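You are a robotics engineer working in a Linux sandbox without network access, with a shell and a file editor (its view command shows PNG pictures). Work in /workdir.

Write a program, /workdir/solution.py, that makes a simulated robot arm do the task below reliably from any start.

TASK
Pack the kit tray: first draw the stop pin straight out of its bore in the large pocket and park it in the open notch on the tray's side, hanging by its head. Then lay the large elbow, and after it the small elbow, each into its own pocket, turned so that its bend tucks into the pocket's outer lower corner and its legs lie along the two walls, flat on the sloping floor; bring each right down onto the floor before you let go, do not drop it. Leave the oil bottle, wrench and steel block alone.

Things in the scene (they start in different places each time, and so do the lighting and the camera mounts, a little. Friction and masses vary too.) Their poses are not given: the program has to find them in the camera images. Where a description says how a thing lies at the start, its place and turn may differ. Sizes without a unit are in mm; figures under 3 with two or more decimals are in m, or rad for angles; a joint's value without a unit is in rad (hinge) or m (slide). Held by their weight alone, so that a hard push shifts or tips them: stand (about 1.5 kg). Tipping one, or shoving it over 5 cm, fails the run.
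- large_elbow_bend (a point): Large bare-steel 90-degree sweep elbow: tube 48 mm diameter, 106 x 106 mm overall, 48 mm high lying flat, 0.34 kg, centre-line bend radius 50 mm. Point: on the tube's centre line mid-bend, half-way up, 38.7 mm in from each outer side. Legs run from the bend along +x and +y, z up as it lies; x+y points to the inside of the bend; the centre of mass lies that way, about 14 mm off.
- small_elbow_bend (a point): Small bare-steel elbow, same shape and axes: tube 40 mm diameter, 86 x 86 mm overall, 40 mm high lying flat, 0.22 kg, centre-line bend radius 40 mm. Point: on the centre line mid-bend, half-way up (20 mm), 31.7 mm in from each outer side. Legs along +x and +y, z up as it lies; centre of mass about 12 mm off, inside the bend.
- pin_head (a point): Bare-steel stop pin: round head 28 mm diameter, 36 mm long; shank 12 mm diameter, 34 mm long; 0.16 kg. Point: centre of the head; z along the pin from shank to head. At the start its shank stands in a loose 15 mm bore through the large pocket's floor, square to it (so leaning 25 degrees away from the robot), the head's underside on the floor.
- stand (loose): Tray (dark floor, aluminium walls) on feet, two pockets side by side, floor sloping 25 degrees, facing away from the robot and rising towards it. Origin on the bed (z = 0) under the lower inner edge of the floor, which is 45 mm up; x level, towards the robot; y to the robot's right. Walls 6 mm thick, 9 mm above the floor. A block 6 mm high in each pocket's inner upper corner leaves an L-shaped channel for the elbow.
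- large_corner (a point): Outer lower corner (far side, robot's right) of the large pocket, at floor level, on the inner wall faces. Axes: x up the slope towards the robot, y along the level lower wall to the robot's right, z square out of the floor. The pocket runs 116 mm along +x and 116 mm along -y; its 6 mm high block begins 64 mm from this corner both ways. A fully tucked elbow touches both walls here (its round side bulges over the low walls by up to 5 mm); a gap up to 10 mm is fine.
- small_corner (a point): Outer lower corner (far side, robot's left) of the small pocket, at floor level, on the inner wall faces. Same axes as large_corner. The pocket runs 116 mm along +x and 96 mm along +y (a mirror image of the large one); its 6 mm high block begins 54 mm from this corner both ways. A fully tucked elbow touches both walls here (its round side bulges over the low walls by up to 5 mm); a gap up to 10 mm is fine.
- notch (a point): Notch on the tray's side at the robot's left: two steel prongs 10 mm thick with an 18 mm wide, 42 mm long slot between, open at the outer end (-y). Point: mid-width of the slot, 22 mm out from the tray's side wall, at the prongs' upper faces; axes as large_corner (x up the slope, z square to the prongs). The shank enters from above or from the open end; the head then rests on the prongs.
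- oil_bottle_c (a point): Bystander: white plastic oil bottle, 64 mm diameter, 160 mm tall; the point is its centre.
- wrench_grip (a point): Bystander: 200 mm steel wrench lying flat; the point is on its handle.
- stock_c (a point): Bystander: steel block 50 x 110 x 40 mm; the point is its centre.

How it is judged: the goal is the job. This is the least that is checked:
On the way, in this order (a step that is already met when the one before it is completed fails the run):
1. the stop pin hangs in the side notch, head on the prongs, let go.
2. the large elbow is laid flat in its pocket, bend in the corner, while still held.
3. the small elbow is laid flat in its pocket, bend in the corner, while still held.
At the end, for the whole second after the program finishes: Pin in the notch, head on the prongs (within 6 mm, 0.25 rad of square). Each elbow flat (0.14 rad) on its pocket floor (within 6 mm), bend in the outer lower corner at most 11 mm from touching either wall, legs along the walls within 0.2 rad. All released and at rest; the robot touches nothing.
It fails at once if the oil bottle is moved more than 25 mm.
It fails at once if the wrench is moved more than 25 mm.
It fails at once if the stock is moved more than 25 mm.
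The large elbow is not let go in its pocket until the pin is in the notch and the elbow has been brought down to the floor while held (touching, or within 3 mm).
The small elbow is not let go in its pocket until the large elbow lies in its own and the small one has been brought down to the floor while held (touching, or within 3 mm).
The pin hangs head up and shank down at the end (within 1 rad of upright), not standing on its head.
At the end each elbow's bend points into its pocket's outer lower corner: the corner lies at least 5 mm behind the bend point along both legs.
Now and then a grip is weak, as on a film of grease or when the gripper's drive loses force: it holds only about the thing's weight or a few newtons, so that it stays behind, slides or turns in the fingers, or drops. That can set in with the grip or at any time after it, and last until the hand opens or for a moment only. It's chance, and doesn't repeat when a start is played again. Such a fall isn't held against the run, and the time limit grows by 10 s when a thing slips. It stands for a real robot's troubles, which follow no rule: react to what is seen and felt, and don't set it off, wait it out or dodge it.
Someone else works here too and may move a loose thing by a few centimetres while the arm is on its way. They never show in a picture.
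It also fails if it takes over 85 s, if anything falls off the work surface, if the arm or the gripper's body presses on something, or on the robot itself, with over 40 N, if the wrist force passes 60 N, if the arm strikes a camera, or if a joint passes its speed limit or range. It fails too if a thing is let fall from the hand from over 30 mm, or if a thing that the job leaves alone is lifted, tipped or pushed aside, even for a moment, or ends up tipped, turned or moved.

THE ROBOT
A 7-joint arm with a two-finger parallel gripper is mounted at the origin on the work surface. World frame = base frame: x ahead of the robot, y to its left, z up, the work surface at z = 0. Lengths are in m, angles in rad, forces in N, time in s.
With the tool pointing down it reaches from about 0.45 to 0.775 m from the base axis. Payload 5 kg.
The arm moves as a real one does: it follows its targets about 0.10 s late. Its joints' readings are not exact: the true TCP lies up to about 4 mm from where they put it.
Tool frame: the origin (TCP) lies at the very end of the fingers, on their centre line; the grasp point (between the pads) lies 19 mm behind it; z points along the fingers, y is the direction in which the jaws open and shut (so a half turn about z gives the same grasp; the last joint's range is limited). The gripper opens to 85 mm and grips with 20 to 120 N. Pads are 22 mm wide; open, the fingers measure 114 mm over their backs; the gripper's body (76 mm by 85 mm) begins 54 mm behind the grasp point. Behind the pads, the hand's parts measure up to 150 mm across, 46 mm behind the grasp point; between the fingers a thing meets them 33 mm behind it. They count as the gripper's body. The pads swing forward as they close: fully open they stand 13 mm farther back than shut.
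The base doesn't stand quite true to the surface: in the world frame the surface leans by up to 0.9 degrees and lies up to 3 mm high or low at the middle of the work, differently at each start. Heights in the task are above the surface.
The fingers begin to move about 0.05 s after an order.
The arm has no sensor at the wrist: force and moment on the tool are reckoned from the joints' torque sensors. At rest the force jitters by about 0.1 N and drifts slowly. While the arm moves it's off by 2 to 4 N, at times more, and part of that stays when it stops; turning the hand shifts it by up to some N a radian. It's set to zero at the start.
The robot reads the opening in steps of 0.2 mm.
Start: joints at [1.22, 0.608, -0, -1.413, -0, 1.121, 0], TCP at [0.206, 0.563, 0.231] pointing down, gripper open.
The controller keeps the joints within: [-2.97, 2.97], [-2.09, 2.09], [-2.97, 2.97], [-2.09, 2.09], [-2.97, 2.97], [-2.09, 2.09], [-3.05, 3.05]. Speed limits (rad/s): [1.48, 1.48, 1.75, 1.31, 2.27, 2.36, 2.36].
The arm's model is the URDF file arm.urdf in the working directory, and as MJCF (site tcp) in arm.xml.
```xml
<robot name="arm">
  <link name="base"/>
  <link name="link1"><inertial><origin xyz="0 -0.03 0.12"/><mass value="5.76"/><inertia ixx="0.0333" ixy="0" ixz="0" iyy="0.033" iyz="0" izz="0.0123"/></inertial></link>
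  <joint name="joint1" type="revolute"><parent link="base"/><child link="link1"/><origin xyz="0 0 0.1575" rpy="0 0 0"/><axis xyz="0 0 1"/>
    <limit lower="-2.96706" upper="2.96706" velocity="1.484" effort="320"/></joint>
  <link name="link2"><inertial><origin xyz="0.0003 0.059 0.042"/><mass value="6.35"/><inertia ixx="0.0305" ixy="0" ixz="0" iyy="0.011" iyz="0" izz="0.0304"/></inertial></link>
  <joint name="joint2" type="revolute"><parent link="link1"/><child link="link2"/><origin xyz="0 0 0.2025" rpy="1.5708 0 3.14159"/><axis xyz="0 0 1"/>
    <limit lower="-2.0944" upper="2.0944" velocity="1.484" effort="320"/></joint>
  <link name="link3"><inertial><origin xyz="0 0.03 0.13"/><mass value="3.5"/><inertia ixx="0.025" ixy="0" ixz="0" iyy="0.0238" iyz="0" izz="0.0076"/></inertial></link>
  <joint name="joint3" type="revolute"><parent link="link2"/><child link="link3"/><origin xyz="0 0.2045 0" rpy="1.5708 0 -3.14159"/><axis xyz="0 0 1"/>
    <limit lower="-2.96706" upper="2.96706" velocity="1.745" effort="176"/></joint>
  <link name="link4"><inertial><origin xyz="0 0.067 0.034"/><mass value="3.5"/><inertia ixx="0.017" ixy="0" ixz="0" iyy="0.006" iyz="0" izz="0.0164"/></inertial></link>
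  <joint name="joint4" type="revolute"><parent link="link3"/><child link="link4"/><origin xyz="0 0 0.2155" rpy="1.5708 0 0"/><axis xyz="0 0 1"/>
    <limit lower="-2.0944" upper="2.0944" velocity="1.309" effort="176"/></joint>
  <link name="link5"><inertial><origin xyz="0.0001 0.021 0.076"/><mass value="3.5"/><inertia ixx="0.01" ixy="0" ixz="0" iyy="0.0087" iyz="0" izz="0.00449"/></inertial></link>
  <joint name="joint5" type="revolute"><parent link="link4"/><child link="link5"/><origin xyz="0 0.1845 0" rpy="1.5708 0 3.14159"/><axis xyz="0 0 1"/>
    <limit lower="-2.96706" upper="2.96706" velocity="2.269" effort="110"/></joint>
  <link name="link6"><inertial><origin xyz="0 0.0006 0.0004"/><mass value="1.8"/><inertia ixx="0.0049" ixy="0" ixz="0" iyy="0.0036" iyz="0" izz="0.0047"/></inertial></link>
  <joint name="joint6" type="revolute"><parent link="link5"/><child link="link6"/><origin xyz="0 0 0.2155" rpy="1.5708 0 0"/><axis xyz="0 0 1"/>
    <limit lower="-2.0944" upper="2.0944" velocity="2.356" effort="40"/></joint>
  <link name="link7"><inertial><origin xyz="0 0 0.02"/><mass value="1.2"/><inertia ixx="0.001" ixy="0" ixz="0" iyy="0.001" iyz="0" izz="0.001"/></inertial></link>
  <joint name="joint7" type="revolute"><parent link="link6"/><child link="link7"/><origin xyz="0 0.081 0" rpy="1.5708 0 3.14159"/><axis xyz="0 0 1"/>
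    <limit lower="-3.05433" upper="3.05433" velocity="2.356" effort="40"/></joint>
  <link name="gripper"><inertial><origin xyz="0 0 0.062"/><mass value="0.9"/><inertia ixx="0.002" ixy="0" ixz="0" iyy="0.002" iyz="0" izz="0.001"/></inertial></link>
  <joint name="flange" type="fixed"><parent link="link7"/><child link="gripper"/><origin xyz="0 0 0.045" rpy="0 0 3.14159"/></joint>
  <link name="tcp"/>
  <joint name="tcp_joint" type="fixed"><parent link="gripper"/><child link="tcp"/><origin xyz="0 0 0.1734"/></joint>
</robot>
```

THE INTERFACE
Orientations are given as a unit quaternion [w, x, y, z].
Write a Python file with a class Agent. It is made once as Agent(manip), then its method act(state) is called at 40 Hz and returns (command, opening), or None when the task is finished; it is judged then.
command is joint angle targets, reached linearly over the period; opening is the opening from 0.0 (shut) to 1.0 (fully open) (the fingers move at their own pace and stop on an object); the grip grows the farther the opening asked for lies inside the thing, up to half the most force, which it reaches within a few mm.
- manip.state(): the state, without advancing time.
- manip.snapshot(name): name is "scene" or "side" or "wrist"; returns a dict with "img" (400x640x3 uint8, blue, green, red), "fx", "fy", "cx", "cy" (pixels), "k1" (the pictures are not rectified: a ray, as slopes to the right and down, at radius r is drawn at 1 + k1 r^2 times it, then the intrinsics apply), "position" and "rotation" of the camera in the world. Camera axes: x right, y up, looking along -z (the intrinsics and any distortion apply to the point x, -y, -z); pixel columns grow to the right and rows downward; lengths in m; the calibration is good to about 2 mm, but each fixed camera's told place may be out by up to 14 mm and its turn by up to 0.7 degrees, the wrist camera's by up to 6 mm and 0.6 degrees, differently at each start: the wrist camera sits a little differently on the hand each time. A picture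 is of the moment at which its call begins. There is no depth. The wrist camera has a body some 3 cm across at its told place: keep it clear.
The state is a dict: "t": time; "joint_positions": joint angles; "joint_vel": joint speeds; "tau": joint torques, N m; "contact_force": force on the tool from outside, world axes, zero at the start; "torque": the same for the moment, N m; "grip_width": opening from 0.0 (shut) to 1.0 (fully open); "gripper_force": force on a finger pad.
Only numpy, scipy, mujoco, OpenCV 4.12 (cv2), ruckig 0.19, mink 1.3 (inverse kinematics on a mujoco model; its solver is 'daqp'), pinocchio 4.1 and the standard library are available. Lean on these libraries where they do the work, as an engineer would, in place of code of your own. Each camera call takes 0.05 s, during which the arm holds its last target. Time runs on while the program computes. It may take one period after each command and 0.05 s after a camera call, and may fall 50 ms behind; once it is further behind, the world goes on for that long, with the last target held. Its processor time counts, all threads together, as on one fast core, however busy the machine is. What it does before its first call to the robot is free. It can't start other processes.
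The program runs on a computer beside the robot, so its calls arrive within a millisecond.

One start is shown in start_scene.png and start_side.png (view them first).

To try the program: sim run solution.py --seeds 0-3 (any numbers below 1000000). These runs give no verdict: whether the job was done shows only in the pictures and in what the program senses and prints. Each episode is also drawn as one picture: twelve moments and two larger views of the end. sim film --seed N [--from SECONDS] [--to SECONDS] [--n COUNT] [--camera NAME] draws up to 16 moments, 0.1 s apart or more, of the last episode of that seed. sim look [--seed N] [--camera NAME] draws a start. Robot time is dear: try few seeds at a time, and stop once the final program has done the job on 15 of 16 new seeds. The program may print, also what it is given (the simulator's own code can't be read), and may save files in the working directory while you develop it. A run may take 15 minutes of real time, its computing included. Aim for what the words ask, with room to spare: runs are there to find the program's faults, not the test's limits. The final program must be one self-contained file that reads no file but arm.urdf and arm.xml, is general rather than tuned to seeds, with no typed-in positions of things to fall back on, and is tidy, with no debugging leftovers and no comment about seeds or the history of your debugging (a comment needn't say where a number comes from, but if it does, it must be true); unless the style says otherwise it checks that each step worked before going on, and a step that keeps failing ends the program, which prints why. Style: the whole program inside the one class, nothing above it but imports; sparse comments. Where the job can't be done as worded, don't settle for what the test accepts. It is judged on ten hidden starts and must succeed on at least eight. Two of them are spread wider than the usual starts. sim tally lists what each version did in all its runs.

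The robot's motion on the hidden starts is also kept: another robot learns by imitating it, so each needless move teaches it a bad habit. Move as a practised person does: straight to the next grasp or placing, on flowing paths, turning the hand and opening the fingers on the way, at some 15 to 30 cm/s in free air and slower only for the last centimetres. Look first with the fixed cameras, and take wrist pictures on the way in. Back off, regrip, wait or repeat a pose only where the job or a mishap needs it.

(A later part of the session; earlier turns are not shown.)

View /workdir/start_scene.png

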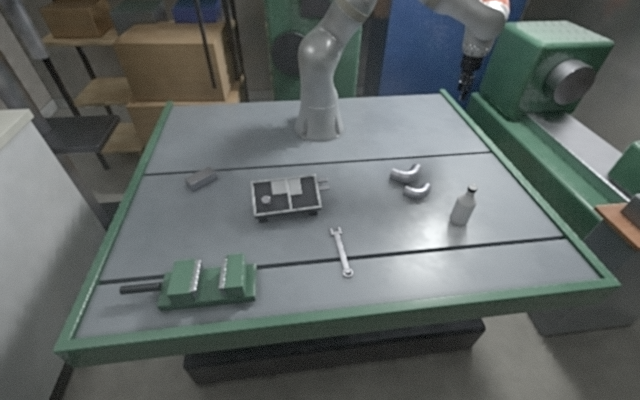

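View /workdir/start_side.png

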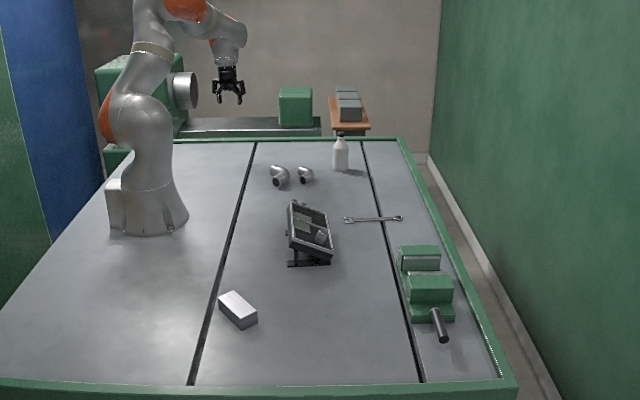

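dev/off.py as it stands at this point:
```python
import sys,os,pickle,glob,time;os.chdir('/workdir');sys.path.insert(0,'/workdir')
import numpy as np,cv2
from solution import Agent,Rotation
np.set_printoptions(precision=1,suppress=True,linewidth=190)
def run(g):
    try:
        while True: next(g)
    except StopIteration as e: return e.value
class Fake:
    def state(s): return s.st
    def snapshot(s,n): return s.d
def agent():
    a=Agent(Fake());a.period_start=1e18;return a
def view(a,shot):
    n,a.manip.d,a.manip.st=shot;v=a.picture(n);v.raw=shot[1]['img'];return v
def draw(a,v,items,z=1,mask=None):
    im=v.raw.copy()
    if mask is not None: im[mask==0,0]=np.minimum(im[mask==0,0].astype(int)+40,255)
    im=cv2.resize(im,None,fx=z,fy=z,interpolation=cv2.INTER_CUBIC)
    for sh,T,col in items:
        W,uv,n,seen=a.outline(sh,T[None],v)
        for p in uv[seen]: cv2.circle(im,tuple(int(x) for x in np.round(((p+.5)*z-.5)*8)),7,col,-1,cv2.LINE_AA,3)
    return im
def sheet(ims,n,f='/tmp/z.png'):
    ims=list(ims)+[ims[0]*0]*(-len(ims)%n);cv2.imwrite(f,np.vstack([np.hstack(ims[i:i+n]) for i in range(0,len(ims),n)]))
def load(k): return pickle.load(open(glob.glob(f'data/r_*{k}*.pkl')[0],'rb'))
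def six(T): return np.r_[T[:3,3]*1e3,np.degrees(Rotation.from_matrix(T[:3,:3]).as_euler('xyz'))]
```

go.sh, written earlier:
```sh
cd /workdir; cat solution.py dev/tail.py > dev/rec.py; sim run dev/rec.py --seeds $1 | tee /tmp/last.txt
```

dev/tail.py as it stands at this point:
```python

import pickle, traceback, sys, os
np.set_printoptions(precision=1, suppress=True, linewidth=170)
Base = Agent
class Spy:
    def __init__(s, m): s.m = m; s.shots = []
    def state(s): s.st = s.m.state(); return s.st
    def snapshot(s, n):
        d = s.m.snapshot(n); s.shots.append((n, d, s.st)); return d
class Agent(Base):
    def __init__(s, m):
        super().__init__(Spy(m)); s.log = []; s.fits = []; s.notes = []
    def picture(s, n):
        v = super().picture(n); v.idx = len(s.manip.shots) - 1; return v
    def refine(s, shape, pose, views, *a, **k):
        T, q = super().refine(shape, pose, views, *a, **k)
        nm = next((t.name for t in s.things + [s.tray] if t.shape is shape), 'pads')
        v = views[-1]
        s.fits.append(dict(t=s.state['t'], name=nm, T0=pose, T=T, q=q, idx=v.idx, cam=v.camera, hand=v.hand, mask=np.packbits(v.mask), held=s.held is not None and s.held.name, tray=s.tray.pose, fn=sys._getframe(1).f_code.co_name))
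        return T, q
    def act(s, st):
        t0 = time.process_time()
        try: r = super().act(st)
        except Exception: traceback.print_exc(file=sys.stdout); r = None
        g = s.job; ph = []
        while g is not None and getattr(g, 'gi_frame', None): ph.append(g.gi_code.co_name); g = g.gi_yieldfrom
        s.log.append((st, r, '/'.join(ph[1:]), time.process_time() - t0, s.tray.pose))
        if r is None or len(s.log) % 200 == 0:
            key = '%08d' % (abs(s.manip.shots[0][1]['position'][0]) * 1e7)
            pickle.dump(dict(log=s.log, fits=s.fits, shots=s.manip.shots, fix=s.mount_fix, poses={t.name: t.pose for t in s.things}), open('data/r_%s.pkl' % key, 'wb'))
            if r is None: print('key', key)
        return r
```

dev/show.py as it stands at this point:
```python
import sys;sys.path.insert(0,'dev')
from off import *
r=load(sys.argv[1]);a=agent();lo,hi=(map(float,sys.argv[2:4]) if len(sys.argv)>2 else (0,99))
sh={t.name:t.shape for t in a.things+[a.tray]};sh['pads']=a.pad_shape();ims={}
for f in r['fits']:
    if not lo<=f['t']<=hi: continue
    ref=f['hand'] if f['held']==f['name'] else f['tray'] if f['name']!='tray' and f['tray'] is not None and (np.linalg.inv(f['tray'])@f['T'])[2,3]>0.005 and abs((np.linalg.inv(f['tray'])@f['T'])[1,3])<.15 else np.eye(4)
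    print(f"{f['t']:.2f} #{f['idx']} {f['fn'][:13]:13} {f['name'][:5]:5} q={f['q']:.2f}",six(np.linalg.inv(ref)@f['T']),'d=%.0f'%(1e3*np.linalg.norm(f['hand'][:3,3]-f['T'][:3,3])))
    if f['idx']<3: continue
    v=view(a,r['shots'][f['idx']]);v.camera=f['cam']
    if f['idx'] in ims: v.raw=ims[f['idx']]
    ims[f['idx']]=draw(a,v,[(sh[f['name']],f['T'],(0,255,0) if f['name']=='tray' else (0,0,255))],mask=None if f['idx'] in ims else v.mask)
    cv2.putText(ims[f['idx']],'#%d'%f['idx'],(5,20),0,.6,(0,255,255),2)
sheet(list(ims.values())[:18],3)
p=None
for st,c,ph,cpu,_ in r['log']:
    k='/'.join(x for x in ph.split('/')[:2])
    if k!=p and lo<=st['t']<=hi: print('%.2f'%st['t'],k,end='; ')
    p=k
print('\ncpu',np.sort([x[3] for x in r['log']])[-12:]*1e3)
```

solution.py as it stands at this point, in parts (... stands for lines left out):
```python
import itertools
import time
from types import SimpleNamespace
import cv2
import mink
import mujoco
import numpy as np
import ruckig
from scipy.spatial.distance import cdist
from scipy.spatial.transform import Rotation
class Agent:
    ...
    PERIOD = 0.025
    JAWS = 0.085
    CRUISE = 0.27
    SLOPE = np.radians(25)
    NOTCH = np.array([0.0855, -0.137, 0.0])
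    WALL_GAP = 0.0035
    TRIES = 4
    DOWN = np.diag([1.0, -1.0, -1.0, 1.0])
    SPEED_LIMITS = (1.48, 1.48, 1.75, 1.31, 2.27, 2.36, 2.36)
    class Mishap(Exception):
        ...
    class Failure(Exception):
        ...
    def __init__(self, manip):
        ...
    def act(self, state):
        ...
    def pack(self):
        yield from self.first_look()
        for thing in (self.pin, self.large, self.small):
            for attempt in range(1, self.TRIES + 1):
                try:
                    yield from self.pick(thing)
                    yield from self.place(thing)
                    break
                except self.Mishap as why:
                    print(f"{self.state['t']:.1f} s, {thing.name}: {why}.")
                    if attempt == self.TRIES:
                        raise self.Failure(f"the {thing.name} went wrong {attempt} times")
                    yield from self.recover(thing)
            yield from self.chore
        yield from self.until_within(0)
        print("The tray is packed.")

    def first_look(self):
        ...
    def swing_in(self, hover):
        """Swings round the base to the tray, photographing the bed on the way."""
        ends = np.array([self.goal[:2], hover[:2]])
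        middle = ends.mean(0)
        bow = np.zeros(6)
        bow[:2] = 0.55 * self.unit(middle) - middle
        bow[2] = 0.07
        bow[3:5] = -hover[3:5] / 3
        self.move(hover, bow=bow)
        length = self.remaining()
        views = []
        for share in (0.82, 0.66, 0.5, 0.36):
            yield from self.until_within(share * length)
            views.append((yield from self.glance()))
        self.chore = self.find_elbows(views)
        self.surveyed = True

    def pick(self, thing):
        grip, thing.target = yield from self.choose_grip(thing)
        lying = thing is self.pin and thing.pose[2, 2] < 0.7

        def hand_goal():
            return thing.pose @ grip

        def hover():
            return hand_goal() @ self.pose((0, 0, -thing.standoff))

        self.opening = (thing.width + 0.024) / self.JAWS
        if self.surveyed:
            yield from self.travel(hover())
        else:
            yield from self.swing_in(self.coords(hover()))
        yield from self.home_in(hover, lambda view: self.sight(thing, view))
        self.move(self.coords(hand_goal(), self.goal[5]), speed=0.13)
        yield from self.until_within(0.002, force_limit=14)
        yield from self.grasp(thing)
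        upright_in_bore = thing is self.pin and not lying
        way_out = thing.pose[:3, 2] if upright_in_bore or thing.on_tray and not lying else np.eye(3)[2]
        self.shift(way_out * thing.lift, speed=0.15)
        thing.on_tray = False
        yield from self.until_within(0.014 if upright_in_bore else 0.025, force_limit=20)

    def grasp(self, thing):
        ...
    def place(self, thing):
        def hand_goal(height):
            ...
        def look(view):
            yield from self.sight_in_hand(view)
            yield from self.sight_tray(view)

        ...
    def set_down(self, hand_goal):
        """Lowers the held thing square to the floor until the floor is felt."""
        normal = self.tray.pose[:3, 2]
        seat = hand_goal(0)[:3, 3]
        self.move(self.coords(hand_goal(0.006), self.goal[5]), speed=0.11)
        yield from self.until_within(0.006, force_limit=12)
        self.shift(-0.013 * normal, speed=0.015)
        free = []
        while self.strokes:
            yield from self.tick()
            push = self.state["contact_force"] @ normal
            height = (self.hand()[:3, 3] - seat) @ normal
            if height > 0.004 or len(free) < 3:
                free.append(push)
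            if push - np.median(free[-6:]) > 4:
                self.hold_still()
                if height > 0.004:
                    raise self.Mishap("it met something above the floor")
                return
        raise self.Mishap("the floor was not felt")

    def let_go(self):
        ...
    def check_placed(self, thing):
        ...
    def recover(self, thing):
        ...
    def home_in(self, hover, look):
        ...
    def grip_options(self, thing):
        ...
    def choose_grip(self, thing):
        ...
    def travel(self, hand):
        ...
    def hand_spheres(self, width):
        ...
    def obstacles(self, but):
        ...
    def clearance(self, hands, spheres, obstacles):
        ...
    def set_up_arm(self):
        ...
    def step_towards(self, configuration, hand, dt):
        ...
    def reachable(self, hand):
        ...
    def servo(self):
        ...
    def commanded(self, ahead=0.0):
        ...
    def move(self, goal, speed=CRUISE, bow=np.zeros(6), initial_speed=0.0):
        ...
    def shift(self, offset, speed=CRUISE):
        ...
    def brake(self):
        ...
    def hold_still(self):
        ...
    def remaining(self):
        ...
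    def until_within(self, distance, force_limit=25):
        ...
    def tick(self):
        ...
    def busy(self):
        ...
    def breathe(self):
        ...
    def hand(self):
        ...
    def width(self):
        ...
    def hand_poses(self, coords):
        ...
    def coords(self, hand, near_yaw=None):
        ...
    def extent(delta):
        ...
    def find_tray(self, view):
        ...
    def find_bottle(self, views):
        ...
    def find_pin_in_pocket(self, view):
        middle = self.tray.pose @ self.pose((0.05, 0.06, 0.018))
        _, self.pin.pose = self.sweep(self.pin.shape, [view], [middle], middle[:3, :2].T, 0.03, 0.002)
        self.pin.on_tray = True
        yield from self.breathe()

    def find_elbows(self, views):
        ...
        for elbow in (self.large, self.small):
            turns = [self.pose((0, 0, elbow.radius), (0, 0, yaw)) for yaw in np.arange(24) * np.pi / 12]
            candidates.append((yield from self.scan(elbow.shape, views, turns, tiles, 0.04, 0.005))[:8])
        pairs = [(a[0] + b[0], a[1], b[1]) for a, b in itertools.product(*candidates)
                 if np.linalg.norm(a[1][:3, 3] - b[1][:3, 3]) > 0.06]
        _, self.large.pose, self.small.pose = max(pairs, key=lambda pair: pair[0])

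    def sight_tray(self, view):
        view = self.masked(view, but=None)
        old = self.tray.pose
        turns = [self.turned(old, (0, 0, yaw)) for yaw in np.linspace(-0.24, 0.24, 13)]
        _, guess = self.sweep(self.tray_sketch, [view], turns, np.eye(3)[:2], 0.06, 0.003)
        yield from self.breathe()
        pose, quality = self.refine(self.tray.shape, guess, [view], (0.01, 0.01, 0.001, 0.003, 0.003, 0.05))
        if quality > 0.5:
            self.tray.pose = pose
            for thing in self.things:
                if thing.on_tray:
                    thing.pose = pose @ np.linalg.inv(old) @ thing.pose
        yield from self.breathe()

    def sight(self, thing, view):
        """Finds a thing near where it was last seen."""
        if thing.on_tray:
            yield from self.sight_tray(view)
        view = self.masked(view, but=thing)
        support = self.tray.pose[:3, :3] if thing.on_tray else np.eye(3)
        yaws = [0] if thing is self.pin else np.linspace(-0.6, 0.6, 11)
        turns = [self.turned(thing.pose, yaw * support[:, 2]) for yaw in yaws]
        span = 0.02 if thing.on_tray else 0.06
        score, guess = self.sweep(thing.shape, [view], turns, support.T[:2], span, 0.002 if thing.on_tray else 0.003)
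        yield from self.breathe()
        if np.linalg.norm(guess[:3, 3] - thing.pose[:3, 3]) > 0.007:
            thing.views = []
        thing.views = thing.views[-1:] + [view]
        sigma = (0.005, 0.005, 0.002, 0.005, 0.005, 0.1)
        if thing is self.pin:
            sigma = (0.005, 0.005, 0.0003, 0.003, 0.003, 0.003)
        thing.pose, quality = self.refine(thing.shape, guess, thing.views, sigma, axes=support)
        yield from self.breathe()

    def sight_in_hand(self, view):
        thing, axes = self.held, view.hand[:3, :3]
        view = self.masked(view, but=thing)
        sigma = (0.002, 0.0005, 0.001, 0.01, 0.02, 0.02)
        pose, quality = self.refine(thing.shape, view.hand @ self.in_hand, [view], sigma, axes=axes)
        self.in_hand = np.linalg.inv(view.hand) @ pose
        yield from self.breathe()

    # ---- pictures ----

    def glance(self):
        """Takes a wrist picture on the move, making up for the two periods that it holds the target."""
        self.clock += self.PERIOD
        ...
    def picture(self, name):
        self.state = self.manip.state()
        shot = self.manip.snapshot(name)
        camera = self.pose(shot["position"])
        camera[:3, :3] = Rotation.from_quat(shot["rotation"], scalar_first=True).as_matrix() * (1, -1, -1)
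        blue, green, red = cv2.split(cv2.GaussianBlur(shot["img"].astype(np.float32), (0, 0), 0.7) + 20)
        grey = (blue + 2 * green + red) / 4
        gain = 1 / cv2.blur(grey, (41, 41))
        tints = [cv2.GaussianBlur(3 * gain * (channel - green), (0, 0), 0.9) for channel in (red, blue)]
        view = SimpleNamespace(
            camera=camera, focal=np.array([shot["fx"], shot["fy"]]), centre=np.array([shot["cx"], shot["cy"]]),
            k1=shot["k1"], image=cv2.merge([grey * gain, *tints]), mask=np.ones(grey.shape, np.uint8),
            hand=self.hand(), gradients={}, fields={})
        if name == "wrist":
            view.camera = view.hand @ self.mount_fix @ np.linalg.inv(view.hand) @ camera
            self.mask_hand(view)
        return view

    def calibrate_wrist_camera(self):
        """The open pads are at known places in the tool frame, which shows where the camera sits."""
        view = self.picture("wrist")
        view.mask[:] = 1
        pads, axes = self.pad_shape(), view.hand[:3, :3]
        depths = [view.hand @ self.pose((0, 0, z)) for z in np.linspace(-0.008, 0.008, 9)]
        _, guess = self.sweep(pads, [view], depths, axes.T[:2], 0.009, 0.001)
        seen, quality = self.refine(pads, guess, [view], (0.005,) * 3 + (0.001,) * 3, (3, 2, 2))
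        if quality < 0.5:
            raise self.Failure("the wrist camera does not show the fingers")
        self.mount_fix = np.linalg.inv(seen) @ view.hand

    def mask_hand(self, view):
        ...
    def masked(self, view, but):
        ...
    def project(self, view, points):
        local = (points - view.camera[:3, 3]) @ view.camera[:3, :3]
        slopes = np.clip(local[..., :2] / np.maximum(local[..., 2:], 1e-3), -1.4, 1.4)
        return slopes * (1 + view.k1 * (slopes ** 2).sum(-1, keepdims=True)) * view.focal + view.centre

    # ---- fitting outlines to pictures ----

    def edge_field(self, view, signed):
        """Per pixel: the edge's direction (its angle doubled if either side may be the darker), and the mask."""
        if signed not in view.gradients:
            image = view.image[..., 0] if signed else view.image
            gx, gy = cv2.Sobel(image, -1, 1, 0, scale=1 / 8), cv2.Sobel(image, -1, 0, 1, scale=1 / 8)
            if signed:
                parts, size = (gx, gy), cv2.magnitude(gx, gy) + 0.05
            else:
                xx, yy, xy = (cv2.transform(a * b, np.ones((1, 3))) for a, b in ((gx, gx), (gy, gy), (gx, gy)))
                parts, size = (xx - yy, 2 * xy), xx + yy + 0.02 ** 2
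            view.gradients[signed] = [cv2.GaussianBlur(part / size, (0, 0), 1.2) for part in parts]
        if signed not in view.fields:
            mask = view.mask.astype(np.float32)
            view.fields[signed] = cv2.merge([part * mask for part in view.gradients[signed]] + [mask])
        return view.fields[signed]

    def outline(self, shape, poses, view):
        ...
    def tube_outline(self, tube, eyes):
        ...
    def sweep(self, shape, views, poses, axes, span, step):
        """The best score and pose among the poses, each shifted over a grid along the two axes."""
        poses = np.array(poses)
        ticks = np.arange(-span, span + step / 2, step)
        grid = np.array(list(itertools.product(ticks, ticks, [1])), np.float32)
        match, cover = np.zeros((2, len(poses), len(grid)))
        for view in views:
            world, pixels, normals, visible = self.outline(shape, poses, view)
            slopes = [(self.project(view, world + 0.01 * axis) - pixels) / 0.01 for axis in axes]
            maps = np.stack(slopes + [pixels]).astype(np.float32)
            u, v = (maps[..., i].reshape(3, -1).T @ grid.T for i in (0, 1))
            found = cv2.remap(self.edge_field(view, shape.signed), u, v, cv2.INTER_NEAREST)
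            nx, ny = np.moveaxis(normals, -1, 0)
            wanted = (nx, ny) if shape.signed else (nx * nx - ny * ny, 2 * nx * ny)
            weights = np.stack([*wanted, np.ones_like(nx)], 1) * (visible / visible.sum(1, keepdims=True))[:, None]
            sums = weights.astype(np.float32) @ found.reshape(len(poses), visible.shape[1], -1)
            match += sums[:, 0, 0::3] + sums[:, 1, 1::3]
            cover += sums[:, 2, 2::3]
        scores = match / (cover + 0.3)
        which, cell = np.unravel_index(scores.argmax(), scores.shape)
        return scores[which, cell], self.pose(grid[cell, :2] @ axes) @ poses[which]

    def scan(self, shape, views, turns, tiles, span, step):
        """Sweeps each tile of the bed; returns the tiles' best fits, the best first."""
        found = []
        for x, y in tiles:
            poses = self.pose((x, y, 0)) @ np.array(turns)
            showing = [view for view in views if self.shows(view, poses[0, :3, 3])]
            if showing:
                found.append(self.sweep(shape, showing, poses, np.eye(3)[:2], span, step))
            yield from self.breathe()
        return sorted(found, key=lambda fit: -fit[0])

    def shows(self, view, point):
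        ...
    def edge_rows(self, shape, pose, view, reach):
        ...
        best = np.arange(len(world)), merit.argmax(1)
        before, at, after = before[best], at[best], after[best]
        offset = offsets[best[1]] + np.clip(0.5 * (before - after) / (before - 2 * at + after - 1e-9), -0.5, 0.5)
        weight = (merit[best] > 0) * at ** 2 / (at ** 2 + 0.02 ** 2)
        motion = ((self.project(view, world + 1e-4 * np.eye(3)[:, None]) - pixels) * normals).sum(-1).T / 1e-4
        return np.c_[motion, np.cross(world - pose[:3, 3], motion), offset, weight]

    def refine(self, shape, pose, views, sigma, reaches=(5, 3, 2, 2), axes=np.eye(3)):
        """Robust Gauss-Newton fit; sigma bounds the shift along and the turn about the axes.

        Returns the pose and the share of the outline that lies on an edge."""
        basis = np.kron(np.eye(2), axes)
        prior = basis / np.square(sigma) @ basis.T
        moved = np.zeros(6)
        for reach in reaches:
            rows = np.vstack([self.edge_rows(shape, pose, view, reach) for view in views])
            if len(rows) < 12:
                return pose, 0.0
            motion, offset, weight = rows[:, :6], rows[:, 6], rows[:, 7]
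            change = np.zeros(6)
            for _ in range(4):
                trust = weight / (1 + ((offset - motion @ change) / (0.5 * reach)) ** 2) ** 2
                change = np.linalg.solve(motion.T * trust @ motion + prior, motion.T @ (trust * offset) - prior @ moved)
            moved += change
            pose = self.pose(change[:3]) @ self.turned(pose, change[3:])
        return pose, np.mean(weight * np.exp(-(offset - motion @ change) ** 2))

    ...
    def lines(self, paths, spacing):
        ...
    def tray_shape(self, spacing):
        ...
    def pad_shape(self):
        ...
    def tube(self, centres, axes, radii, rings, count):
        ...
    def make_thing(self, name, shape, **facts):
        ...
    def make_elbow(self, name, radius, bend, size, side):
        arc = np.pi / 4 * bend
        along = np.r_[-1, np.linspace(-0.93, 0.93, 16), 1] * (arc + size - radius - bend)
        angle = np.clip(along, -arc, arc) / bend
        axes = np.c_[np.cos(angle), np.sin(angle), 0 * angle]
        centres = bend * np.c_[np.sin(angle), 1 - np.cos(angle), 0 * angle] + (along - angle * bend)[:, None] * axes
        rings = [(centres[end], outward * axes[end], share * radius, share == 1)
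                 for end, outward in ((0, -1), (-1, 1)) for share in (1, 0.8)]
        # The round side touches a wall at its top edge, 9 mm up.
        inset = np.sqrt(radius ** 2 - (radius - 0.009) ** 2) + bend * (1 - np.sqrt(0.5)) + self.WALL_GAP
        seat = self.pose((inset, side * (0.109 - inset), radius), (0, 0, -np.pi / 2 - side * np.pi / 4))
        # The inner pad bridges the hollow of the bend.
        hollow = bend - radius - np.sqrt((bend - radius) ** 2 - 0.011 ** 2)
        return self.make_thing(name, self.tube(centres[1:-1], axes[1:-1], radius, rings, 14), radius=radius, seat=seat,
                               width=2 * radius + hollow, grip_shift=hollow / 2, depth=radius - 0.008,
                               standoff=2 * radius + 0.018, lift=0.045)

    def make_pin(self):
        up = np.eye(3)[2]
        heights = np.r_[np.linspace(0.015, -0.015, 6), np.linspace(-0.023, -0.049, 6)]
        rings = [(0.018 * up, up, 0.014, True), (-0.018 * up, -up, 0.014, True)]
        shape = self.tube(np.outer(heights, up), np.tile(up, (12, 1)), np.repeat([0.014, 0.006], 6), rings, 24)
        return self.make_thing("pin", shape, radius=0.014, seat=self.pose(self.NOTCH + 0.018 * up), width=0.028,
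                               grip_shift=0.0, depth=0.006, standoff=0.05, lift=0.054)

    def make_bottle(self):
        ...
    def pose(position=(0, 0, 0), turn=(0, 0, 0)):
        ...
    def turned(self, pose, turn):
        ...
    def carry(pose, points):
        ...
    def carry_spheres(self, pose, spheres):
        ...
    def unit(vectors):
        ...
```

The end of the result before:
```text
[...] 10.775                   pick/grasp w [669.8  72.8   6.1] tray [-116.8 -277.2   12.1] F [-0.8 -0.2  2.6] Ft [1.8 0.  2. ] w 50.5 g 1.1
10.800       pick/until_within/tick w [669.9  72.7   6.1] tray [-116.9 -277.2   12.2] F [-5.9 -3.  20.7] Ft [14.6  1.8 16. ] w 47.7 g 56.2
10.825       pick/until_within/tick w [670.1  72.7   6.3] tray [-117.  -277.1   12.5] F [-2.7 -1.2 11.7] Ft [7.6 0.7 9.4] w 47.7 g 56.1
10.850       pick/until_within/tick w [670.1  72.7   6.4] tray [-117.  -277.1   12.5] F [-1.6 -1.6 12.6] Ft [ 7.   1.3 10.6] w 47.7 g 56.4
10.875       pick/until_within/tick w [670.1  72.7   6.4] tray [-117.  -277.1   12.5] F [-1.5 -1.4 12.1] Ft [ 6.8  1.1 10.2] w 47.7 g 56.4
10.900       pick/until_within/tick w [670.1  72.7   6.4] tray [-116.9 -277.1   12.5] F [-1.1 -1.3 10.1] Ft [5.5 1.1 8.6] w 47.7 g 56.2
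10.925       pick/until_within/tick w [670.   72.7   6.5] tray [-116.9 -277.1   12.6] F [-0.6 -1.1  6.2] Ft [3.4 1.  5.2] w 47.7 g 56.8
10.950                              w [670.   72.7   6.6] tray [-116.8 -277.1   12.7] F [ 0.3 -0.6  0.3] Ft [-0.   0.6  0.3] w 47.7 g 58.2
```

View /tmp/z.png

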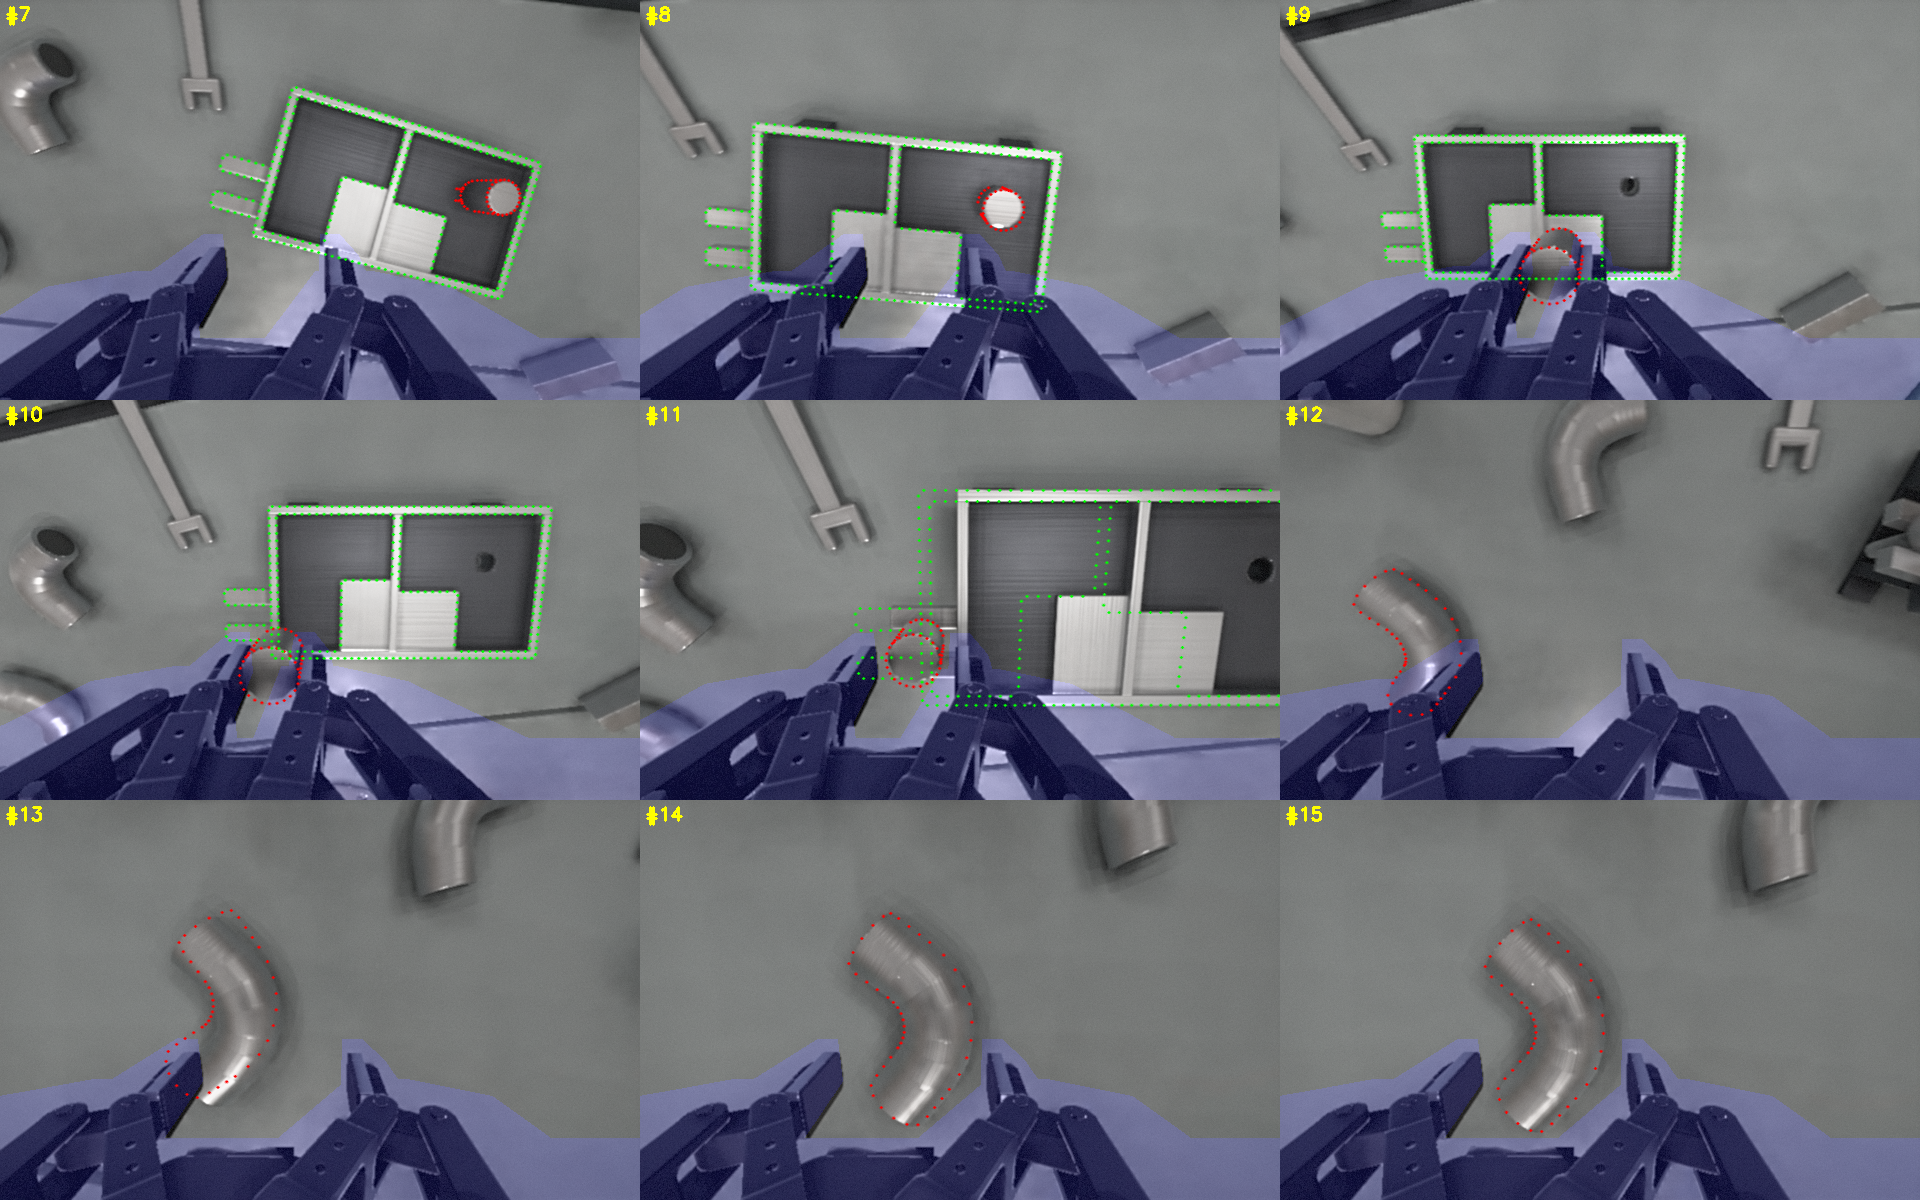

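```bash
cd /workdir; cat > dev/zoom.py <<'E'
import sys;sys.path.insert(0,'dev')
from off import *
a=agent();sh={t.name:t.shape for t in a.things+[a.tray]};ims=[]
for arg in sys.argv[1:]:
    k,i=arg.split(':');r=load(k);f=[f for f in r['fits'] if f['idx']==int(i) and f['name']!='tray'][-1]
    v=view(a,r['shots'][f['idx']]);v.camera=f['cam'];u=a.outline(sh[f['name']],f['T'][None],v)[1][0].mean(0)
    z=5 if f['name']=='pin' else 2.5
    v.raw=np.clip((v.raw-60.)*1.8,0,255).astype('u1')
    im=draw(a,v,[(sh[f['name']],f['T'],(0,0,255))],z);ims.append(cv2.getRectSubPix(im,(600,640),tuple(u*z)))
sheet(ims,3)
E
python dev/zoom.py 13647507:13 13628291:15 13628291:12 13647507:11 13628291:11 13628291:8
```

View /tmp/z.png

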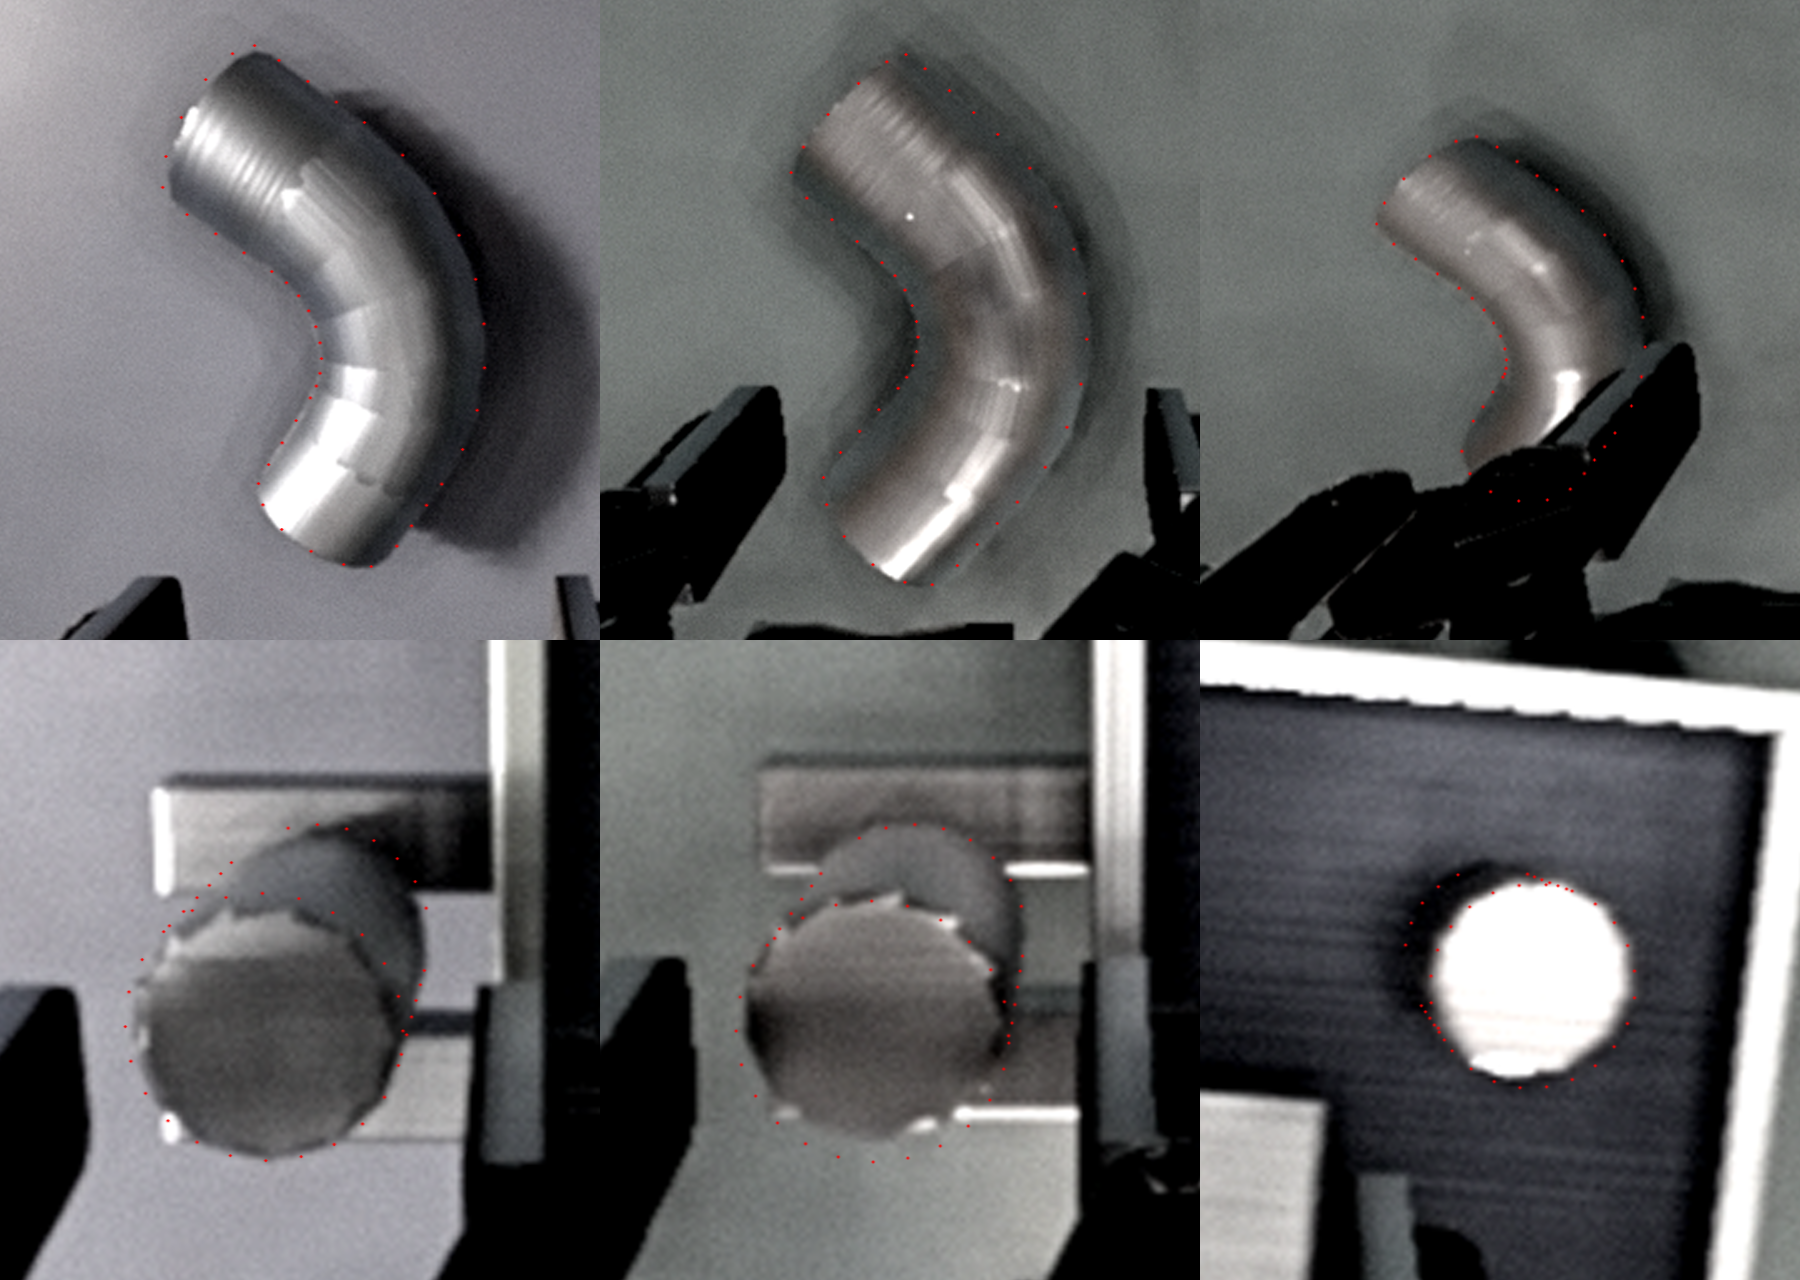

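```bash
cd /workdir; cat > dev/ed.py <<'E'
import re
class Ed:
    def __init__(s): s.s=open('/workdir/solution.py').read()
    def r(s,a,b):
        assert s.s.count(a)==1,(s.s.count(a),a); s.s=s.s.replace(a,b)
    def fn(s,name,new):
        m=re.search(r'    def %s\(.*?\n(?=\n    (def |@|# ----))'%name,s.s,re.S); assert m,name
        s.s=s.s[:m.start()]+(new.strip('\n')+'\n' if new else '')+s.s[m.end()+(0 if new else 1):]
    def save(s): open('/workdir/solution.py','w').write(s.s)
E
cat > /tmp/e.py <<'E'
import sys;sys.path.insert(0,'dev')
from ed import Ed
e=Ed()
e.fn('edge_field','''
    def edge_field(self, view, signed, blur):
        """Per pixel: the edge's direction (its angle doubled if either side may be the darker), and the mask."""
        if (signed, blur) not in view.fields:
            image = view.image[..., 0] if signed else view.image
            gx, gy = cv2.Sobel(image, -1, 1, 0, scale=1 / 8), cv2.Sobel(image, -1, 0, 1, scale=1 / 8)
            if signed:
                parts, size = (gx, gy), cv2.magnitude(gx, gy) + 0.05
            else:
                xx, yy, xy = (cv2.transform(a * b, np.ones((1, 3))) for a, b in ((gx, gx), (gy, gy), (gx, gy)))
                parts, size = (xx - yy, 2 * xy), xx + yy + 0.02 ** 2
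            mask = view.mask.astype(np.float32)
            parts = [mask * cv2.GaussianBlur(part / size, (0, 0), blur) for part in parts]
            view.fields[signed, blur] = cv2.merge(parts + [mask])
        return view.fields[signed, blur]
''')
e.r(", gradients={}","")
e.r('''"""The best score and pose among the poses, each shifted over a grid along the two axes."""''','''"""Shifts each pose over a grid along the two axes; returns each one's best (score, pose), the best first."""''')
e.r('''            found = cv2.remap(self.edge_field(view, shape.signed), u, v, cv2.INTER_NEAREST)''','''            grid_pixels = step * view.focal[0] / np.linalg.norm(world[0, 0] - view.camera[:3, 3])
            field = self.edge_field(view, shape.signed, 1.2 if grid_pixels < 4.5 else 2.4)
            found = cv2.remap(field, u, v, cv2.INTER_NEAREST)''')
e.r('''        which, cell = np.unravel_index(scores.argmax(), scores.shape)
        return scores[which, cell], self.pose(grid[cell, :2] @ axes) @ poses[which]''','''        poses[:, :3, 3] += grid[scores.argmax(1), :2] @ axes
        return sorted(zip(scores.max(1), poses), key=lambda fit: -fit[0])''')
e.r("np.eye(3)[:2], span, step))","np.eye(3)[:2], span, step)[0])")
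e.r("0.03, 0.002)\n        self.pin.on","0.03, 0.002)[0]\n        self.pin.on")
e.r("0.009, 0.001)\n","0.009, 0.001)[0]\n")
e.fn('sight_tray','''
    def sight_tray(self, view):
        view = self.masked(view, but=None)
        old = self.tray.pose
        turns = [self.turned(old, (0, 0, yaw)) for yaw in np.linspace(-0.24, 0.24, 13)]
        fits = self.sweep(self.tray_sketch, [view], turns, np.eye(3)[:2], 0.06, 0.003)
        sigma = (0.01, 0.01, 0.001, 0.003, 0.003, 0.05)
        pose, quality = yield from self.best_fit(self.tray.shape, old, fits[:2], view, sigma)
        if quality > 0.55:
            self.tray.pose = pose
            for thing in self.things:
                if thing.on_tray:
                    thing.pose = pose @ np.linalg.inv(old) @ thing.pose
''')
e.fn('sight','''
    def sight(self, thing, view):
        """Finds a thing near where it was last seen."""
        if thing.on_tray:
            yield from self.sight_tray(view)
        view = self.masked(view, but=thing)
        support = self.tray.pose[:3, :3] if thing.on_tray else np.eye(3)
        yaws = [0] if thing is self.pin else np.linspace(-0.6, 0.6, 13)
        turns = [self.turned(thing.pose, yaw * support[:, 2]) for yaw in yaws]
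        span, step = (0.02, 0.0015) if thing.on_tray else (0.055, 0.0025)
        fits = self.sweep(thing.shape, [view], turns, support.T[:2], span, step)
        sigma = (0.005, 0.005, 0.0015, 0.005, 0.005, 0.1)
        if thing is self.pin:
            sigma = (0.005, 0.005, 0.0003, 0.003, 0.003, 0.003)
        thing.pose, quality = yield from self.best_fit(thing.shape, thing.pose, fits[:4], view, sigma, support)

    def best_fit(self, shape, expected, fits, view, sigma, axes=np.eye(3)):
        """Refines the expected pose and the swept fits; one of those must be clearly better to win."""
        best, best_quality = self.refine(shape, expected, [view], sigma, axes=axes)
        bar = 1.1 * best_quality
        for _, guess in fits:
            yield from self.breathe()
            pose, quality = self.refine(shape, guess, [view], sigma, axes=axes)
            if quality > bar:
                best, best_quality, bar = pose, quality, quality
        yield from self.breathe()
        return best, best_quality
''')
e.r("reaches=(5, 3, 2, 2)","reaches=(6, 4, 3, 2)")
e.r("rings = [(0.018 * up, up, 0.014, True), (-0.018 * up, -up, 0.014, True)]","rings = [(0.018 * up, up, 0.0131, True), (-0.0172 * up, -up, 0.0138, True)]  # the edges are chamfered")
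e.r("np.linspace(-0.93, 0.93, 16), 1] * (arc + size - radius - bend)","np.linspace(-0.93, 0.93, 20), 1] * (arc + size - radius - bend - 0.0004)")
e.r("radius, rings, 14), radius=radius","radius, rings, 18), radius=radius")
e.fn('until_within','''
    def until_within(self, distance, force_limit=20):
        usual = np.linalg.norm(self.state["contact_force"])
        while self.remaining() > distance:
            yield from self.tick()
            if np.linalg.norm(self.state["contact_force"]) > usual + force_limit:
                self.hold_still()
                raise self.Mishap("the hand met resistance")
''')
e.r(", force_limit=20)\n\n    def grasp",")\n\n    def grasp")
e.r("hand_goal(0.006), self.goal[5]), speed=0.11)","hand_goal(0.005), self.goal[5]), speed=0.11)")
e.r("self.shift(-0.013 * normal, speed=0.015)","self.shift(-0.011 * normal, speed=0.008)")
e.r("if height > 0.004 or len(free) < 3:","if height > 0.003 or len(free) < 3:")
e.r("free[-6:]) > 4:","free[-6:]) > 3.5:")
e.save()
E
python /tmp/e.py; python - <<'E'
s=open('/workdir/dev/tail.py').read()
s=s.replace("    def act(s, st):","""    def best_fit(s, *a, **k):
        n = len(s.fits); T, q = yield from super().best_fit(*a, **k)
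        mine = [f for f in s.fits[n:] if f['fn'] == 'best_fit']; f = next(f for f in mine if f['T'] is T)
        f['fn'] = 'best ' + ' '.join('%.0f' % (100 * g['q']) for g in mine); f['T0'] = a[1]
        s.fits[n:] = [g for g in s.fits[n:] if g['fn'] != 'best_fit']
        return T, q
    def act(s, st):""")
open('/workdir/dev/tail.py','w').write(s)
E
sed -i "s/{f\['fn'\]\[:13\]:13}/{f['fn'][:20]:20}/" dev/show.py; bash dev/go.sh 1-4
```

```text
seed 1: ran (12.97 s, 0.1 s of it while the program computed)
  peaks (forces smoothed over 0.04 s; joint_speed as a share of its limit): {'wrist_N': 21.77, 'joint_speed': 0.56}
  printed:
    11.7 s, large elbow: it slipped out of the fingers.
    Stopped: no recovery.
    key 13647507
seed 2: ran (9.35 s, 0.2 s of it while the program computed)
  peaks (forces smoothed over 0.04 s; joint_speed as a share of its limit): {'wrist_N': 13.09, 'joint_speed': 0.53}
  printed:
    8.1 s, pin: it met something above the floor.
    Stopped: no recovery.
    key 13628291
seed 3: ran (10.6 s, 0.1 s of it while the program computed)
  peaks (forces smoothed over 0.04 s; joint_speed as a share of its limit): {'wrist_N': 7.29, 'joint_speed': 0.59}; upsets: ['large_elbow was moved 25 mm at 1.6 s']
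  printed:
    Stopped: the large elbow is out of reach.
    key 13541840
seed 4: ran (17.02 s, 0.05 s of it while the program computed)
  peaks (forces smoothed over 0.04 s; joint_speed as a share of its limit): {'wrist_N': 16.06, 'joint_speed': 0.79}
  printed:
    15.7 s, large elbow: it lies 7 mm from its place.
    Stopped: no recovery.
    key 13711524
seed 1 drawn, picture: /workdir/pics/film_36_1.png
seed 2 drawn, picture: /workdir/pics/film_36_2.png
seed 3 drawn, picture: /workdir/pics/film_36_3.png
seed 4 drawn, picture: /workdir/pics/film_36_4.png
4 run
```

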